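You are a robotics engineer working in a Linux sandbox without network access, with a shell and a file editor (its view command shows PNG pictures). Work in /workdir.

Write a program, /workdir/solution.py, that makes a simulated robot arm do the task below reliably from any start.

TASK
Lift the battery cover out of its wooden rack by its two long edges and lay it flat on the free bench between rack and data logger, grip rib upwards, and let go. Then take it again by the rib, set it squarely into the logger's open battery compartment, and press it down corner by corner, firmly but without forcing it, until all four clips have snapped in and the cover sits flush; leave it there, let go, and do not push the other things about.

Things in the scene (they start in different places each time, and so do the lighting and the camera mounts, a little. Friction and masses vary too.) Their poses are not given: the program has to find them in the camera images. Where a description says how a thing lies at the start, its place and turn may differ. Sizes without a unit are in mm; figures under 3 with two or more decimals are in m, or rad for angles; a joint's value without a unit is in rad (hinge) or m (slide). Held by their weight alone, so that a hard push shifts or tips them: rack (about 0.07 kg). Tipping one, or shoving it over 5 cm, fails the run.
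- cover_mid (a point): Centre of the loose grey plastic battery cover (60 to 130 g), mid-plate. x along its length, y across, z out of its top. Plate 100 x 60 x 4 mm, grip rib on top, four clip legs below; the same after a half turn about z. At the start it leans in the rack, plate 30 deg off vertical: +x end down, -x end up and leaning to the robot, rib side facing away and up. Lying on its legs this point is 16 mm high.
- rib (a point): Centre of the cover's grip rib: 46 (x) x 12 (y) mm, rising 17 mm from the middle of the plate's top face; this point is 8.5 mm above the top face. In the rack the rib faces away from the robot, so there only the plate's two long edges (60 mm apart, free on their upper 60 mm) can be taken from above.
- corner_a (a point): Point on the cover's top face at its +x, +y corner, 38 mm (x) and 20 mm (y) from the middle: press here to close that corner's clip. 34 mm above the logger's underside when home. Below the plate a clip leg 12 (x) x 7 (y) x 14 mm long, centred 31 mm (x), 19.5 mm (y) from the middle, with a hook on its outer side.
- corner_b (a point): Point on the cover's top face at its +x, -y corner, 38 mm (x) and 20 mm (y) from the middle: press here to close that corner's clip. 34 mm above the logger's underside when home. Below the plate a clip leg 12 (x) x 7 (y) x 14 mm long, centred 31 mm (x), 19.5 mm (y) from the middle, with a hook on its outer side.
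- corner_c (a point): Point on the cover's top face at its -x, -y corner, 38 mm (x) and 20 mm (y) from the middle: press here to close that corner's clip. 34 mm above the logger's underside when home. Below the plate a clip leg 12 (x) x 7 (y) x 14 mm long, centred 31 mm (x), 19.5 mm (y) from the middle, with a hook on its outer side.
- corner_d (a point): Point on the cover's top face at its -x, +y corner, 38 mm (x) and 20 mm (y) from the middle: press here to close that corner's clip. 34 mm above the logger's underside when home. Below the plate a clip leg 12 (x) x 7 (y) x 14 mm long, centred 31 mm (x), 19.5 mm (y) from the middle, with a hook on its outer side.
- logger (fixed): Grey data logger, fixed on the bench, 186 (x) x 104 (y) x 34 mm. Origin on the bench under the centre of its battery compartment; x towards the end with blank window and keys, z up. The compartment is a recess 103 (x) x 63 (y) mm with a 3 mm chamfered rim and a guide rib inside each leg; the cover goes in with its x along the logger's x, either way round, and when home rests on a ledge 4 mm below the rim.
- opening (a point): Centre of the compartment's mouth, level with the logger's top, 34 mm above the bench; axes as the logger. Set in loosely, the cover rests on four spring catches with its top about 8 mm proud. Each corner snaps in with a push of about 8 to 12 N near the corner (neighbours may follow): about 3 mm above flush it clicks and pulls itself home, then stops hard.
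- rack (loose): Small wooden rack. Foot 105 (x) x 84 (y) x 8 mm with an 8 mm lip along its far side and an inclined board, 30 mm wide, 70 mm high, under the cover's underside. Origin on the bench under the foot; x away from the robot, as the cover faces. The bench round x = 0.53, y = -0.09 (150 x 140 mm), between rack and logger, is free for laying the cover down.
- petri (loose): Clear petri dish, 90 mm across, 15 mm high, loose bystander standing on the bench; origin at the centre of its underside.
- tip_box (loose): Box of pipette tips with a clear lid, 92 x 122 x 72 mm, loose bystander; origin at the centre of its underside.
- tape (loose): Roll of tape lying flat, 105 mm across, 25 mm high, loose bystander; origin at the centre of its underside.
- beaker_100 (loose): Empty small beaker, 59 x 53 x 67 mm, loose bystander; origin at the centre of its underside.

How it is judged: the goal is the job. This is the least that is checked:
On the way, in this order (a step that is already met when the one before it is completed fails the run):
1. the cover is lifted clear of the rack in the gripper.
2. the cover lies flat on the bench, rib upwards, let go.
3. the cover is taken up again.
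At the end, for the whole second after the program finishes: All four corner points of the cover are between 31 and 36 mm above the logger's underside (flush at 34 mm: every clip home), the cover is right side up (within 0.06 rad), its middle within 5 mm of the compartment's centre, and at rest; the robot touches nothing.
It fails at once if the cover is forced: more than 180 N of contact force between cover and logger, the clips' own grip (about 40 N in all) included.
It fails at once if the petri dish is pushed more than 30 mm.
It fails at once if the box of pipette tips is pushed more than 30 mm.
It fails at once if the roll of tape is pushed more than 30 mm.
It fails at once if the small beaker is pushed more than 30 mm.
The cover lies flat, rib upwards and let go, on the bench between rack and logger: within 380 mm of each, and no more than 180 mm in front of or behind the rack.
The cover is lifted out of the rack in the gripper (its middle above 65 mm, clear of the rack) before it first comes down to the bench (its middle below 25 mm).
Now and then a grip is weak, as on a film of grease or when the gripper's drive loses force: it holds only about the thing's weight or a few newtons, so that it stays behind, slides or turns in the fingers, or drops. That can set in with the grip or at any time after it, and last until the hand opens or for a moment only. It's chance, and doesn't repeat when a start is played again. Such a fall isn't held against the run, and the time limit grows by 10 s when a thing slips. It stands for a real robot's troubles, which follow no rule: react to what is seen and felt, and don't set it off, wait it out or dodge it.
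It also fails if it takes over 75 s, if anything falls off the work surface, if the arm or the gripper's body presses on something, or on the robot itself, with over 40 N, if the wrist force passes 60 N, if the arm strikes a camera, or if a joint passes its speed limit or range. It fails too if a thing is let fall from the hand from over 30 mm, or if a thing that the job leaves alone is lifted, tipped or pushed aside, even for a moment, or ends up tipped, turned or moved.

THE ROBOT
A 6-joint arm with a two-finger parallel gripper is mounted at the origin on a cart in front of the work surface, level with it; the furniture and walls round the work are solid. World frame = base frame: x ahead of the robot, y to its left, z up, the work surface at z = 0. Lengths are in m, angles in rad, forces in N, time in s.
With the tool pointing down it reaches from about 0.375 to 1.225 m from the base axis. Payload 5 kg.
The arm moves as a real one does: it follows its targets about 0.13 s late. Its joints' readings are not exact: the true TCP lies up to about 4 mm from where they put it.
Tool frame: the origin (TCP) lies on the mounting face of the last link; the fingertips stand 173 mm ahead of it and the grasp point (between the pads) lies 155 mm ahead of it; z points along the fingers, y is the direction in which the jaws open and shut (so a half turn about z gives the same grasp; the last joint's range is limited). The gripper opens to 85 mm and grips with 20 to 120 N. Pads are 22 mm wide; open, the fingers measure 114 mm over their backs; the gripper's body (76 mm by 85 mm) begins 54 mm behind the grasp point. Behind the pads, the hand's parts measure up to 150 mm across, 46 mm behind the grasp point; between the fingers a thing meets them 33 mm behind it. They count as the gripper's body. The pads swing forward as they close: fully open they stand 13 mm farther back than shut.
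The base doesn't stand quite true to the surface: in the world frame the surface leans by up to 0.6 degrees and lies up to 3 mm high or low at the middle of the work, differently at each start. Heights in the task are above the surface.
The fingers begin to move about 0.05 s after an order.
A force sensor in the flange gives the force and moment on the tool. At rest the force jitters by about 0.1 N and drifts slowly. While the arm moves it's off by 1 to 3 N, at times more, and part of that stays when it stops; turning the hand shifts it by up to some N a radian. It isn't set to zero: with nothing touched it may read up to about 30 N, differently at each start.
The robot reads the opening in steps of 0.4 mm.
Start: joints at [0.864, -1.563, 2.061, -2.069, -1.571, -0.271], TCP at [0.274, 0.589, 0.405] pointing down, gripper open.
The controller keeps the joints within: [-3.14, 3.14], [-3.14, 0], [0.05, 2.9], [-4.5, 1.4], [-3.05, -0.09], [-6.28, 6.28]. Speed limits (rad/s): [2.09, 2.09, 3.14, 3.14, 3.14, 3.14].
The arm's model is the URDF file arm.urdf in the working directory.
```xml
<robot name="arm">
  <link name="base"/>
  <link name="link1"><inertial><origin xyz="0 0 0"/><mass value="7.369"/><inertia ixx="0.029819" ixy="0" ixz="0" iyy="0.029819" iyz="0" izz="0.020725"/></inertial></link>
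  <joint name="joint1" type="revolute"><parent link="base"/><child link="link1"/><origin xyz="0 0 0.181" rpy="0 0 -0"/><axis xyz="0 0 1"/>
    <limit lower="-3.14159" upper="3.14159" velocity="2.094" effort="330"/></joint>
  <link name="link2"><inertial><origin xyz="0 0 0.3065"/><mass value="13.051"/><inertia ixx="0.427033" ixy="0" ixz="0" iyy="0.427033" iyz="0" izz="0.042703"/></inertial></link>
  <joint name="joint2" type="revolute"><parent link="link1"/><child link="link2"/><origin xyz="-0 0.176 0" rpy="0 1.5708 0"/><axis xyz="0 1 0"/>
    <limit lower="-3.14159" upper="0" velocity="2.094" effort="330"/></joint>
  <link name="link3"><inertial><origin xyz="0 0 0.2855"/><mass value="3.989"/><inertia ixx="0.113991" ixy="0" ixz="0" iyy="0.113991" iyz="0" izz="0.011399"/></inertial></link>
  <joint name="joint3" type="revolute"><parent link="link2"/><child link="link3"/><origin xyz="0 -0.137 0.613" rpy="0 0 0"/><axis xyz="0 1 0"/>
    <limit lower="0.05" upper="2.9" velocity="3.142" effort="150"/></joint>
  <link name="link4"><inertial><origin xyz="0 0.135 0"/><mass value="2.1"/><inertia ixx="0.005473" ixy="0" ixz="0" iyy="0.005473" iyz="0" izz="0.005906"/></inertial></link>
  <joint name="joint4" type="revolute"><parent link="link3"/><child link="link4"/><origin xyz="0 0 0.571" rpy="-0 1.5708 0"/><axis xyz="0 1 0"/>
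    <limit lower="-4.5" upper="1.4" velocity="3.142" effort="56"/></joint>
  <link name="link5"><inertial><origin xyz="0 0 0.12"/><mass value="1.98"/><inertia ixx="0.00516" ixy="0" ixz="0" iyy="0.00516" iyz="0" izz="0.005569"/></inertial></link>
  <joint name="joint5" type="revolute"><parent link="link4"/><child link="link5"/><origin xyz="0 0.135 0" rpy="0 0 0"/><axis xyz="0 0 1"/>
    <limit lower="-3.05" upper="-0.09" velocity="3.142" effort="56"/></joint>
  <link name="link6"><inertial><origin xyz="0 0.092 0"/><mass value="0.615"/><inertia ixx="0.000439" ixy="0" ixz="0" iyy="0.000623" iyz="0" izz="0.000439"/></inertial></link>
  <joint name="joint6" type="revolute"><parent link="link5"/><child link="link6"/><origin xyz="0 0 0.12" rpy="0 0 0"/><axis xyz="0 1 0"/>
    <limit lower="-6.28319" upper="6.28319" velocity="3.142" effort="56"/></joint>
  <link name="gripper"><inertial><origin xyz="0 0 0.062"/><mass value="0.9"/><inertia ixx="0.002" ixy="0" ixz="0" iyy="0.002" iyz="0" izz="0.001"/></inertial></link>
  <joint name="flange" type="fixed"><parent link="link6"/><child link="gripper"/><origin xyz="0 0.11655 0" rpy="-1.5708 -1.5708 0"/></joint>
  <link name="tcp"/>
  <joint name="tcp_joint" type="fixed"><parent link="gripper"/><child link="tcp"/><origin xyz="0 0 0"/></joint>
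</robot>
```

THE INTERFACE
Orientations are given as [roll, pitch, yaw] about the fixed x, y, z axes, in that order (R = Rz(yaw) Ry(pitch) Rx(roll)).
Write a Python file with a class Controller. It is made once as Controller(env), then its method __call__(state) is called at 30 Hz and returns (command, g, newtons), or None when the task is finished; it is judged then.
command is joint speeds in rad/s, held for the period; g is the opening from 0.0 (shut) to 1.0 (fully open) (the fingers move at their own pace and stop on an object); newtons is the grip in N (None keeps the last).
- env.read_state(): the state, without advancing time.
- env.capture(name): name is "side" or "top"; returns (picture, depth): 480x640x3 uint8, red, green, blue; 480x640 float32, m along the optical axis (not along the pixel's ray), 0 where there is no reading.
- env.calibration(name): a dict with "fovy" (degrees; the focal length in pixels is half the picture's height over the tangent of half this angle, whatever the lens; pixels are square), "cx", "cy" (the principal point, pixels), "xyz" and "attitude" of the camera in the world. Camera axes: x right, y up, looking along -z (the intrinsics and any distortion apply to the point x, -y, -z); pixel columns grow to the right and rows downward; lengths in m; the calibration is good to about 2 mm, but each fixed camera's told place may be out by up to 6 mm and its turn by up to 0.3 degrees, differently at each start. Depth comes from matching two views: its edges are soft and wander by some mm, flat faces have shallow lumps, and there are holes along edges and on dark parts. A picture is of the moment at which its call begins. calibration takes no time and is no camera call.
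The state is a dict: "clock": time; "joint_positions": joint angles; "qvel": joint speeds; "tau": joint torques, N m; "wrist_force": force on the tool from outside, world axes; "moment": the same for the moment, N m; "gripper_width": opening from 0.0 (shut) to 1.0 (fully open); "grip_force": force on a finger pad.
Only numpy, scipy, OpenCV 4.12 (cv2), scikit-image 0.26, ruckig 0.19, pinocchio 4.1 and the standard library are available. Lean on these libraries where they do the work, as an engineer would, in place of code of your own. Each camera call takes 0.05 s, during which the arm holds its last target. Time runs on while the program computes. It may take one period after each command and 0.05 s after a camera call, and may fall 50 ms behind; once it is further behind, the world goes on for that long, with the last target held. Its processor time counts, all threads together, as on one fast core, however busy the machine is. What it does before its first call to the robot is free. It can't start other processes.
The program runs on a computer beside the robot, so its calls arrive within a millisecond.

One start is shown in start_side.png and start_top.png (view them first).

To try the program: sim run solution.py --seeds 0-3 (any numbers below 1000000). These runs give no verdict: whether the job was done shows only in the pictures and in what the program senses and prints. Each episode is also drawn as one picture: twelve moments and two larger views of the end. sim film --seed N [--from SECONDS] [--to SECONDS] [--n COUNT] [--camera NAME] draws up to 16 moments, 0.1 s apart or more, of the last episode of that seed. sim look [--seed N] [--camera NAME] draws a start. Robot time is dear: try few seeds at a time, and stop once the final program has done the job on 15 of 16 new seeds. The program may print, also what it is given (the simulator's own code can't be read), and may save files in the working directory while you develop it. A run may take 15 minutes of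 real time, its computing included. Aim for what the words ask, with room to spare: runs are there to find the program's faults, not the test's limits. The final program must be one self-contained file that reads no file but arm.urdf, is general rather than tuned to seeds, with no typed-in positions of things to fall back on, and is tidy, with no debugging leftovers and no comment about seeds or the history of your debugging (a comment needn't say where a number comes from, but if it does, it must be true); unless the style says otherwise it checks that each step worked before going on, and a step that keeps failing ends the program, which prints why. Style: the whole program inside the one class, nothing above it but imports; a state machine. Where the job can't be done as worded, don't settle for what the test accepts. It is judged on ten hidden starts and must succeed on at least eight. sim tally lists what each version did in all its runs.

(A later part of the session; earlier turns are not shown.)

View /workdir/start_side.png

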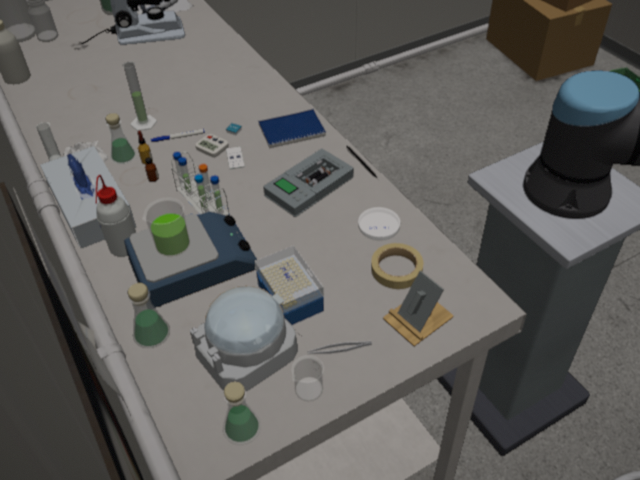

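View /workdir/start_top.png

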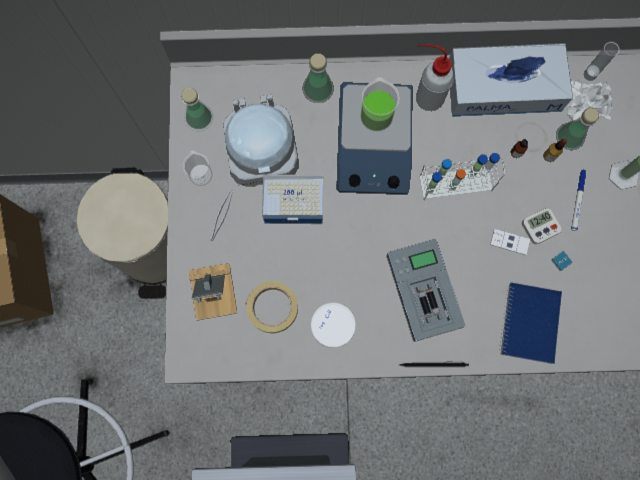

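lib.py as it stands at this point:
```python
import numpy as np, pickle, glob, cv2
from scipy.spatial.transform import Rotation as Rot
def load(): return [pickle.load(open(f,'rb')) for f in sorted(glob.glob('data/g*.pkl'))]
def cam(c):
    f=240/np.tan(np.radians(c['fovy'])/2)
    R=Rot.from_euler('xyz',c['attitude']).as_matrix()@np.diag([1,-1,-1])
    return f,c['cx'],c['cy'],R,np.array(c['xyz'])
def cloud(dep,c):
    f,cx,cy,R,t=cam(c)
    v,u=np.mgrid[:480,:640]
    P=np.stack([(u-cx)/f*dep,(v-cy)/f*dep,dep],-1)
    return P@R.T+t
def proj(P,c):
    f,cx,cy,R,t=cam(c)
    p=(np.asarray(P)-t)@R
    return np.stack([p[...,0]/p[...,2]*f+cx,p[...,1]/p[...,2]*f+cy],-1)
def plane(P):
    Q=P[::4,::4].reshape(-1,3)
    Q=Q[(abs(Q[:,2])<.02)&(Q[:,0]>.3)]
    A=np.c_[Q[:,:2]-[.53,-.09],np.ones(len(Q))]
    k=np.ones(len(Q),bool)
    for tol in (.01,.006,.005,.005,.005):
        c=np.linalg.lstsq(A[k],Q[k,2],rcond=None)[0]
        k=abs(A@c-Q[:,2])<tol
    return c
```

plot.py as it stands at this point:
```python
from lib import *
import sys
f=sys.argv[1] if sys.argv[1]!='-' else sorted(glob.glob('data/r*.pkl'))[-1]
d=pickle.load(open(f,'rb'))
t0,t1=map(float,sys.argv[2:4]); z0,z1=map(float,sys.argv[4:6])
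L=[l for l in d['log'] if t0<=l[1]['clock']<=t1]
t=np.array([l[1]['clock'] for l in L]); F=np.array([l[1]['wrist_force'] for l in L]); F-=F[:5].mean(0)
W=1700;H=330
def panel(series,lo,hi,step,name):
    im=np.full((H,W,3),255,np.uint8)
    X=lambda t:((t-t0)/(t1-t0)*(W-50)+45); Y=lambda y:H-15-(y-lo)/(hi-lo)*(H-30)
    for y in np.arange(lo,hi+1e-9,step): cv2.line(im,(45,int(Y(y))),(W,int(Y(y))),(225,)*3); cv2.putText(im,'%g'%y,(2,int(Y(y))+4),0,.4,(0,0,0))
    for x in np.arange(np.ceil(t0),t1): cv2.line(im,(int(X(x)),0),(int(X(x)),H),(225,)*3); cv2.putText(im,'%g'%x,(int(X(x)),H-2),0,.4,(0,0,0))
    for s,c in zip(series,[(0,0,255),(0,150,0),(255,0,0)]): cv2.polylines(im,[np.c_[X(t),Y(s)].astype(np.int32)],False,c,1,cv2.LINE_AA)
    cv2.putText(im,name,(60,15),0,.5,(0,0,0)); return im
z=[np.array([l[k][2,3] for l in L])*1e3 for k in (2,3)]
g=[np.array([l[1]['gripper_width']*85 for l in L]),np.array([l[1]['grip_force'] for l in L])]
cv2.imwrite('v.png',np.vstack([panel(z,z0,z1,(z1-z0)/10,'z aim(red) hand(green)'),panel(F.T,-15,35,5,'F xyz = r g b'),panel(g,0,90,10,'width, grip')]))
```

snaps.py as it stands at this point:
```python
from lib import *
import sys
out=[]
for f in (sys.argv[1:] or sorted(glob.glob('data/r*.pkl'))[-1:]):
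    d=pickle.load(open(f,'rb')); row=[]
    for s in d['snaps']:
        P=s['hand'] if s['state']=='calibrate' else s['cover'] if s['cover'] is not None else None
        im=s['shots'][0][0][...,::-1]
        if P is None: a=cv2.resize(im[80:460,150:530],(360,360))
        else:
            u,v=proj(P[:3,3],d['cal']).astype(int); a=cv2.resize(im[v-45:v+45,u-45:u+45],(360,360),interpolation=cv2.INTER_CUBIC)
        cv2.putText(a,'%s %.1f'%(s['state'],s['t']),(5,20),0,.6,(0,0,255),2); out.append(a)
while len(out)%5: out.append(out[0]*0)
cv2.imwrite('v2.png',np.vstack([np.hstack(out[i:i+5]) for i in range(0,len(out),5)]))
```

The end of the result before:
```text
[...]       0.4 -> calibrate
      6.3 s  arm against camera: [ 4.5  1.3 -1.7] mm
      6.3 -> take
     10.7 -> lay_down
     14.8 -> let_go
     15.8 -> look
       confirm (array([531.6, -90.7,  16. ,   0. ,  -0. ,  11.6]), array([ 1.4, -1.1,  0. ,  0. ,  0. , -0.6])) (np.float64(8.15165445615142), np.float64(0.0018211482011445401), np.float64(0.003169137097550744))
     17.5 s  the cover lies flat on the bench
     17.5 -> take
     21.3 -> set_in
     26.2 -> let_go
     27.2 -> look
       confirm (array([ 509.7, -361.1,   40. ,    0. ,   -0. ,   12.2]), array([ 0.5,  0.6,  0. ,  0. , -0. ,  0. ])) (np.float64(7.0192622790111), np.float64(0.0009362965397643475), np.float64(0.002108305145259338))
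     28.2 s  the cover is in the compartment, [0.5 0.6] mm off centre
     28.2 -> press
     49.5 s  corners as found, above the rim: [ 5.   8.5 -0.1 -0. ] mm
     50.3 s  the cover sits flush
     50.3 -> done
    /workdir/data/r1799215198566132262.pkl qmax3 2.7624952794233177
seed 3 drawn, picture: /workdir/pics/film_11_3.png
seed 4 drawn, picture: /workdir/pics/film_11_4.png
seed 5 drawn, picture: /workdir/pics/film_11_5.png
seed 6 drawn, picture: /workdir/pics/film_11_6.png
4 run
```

```bash
cd /workdir; cat > peaks.py <<'E'
from lib import *
import sys
np.set_printoptions(suppress=True,linewidth=200,precision=2)
d=pickle.load(open(sys.argv[1],'rb'))
a,b=map(float,sys.argv[2:4])
for tag,st,C,M in [l for l in d['log'] if a<l[1]['clock']<b]:
    print(tag,'%.2f'%st['clock'],C[:3,3]*1e3,M[:3,3]*1e3,st['wrist_force'],'%.1f %.1f'%(st['gripper_width']*85,st['grip_force']))
E
python3 peaks.py data/r1799215196682850045.pkl 5.95 6.5; python3 plot.py data/r1799215196682850045.pkl 21 49 46 76; python3 snaps.py data/r17992151966*.pkl data/r17992151985*.pkl
```

View /workdir/v.png

View /workdir/v2.png

```text
calibrate 5.96 [530.  -90.   18.6] [529.99 -90.    20.43] [ 3.27 -6.77 -0.73] 0.0 0.0
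calibrate 5.99 [530.  -90.   18.2] [530.   -90.    20.03] [ 3.57 -7.02 -0.84] 0.0 0.0
calibrate 6.03 [530.  -90.   17.8] [530.   -90.    19.63] [ 3.24 -6.84 -1.09] 0.0 0.0
calibrate 6.06 [530.  -90.   17.4] [530.   -90.    19.23] [ 3.79 -6.99 -1.16] 0.0 0.0
calibrate 6.09 [530. -90.  17.] [530.   -90.    18.83] [ 3.61 -6.92 -1.36] 0.0 0.0
calibrate 6.12 [530.  -90.   16.6] [529.99 -90.    18.42] [ 3.52 -6.93 -1.  ] 0.0 0.1
calibrate 6.16 [530.   -90.    18.18] [530.08 -90.09  18.18] [-15.49  -0.39  43.58] 0.0 22.5
take 6.19 [527.   -91.01  18.16] [527.11 -91.14  18.  ] [-26.24   3.63  63.45] 0.0 32.2
take 6.22 [527.   -91.01  18.6 ] [527.11 -91.12  18.08] [-21.4    2.27  51.33] 0.0 26.2
take 6.26 [527.   -91.01  19.77] [527.08 -91.08  18.2 ] [-11.52  -1.58  29.92] 0.0 15.5
take 6.29 [527.   -91.01  22.05] [527.   -91.02  18.29] [-2.66 -5.01  9.  ] 0.0 5.3
take 6.33 [527.   -91.01  25.65] [526.97 -90.99  18.53] [ 3.05 -6.93 -1.75] 0.0 0.0
take 6.36 [527.   -91.01  30.58] [526.93 -90.98  19.2 ] [ 3.6  -7.   -2.07] 0.0 0.0
take 6.39 [527.   -91.01  36.85] [526.85 -90.96  20.52] [ 3.22 -6.81 -2.65] 0.0 0.0
take 6.42 [527.   -91.01  44.43] [526.78 -90.96  22.72] [ 3.63 -6.83 -3.46] 0.0 0.0
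take 6.46 [527.   -91.01  53.1 ] [526.73 -90.95  25.97] [ 3.89 -7.06 -3.54] 0.0 0.0
take 6.49 [527.   -91.01  62.48] [526.71 -90.94  30.35] [ 3.82 -7.49 -3.64] 0.0 0.0
```

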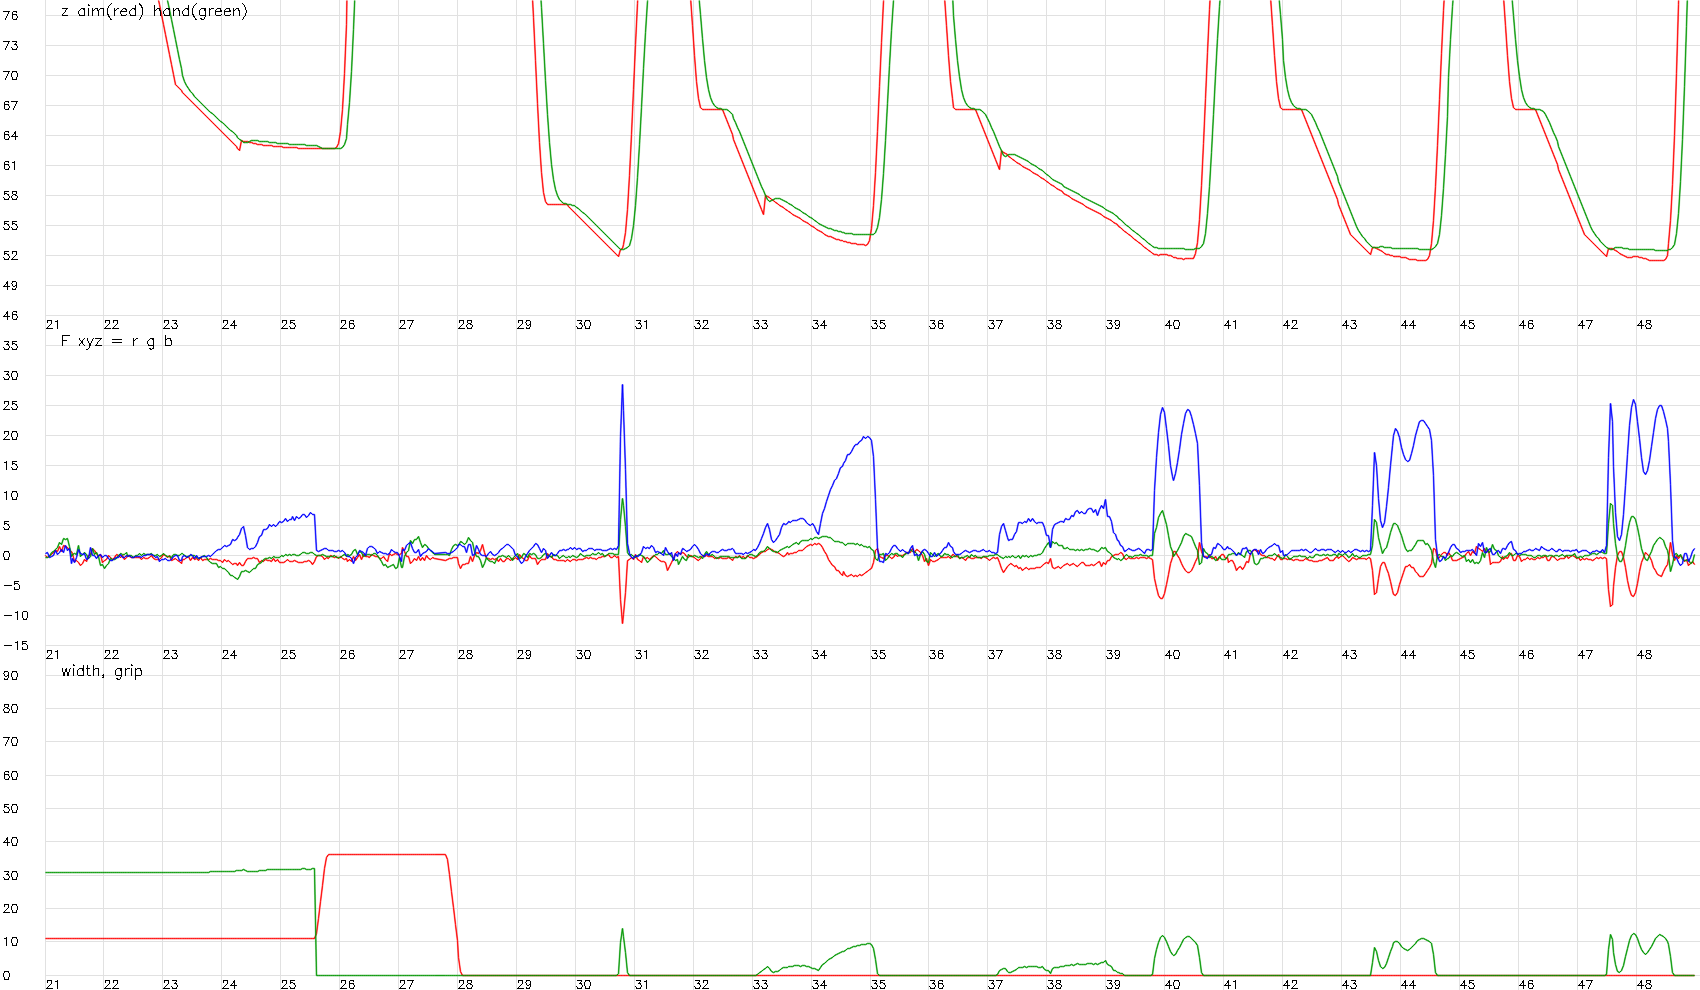

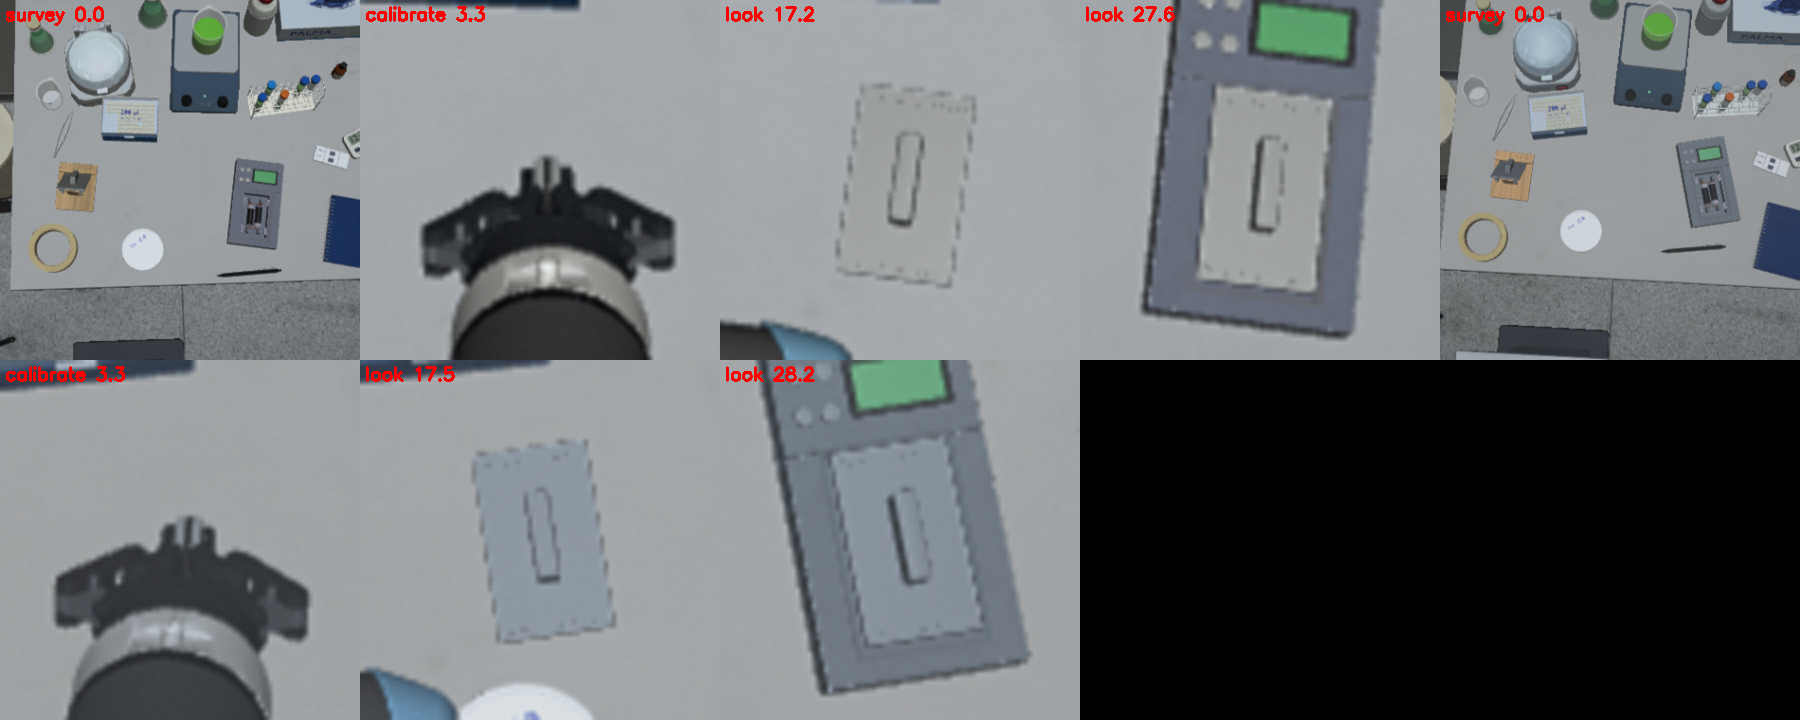

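```bash
cd /workdir; cat > v7.py <<'E'
from lib import *
rows=[]
for f in sorted(glob.glob('data/r*.pkl'))[-3:]:
    d=pickle.load(open(f,'rb'))
    def D(s):
        x=np.array([k[1] for k in s['shots']]); return x.sum(0)/np.maximum((x>0).sum(0),1)
    d0=D(d['snaps'][0]); r=[]
    for s in d['snaps'][2:4]:
        d1=D(s); df=np.where((d0>0)&(d1>0),d0-d1,0).astype(np.float32)
        c=cv2.applyColorMap(np.clip((cv2.GaussianBlur(df,(0,0),1)+.01)/.05*255,0,255).astype(np.uint8),cv2.COLORMAP_TURBO)
        r.append(cv2.resize(c[190:380,160:520],None,fx=2.4,fy=2.4))
    rows.append(np.hstack(r))
cv2.imwrite('v.png',np.vstack(rows))
E
python3 v7.py
```

View /workdir/v.png

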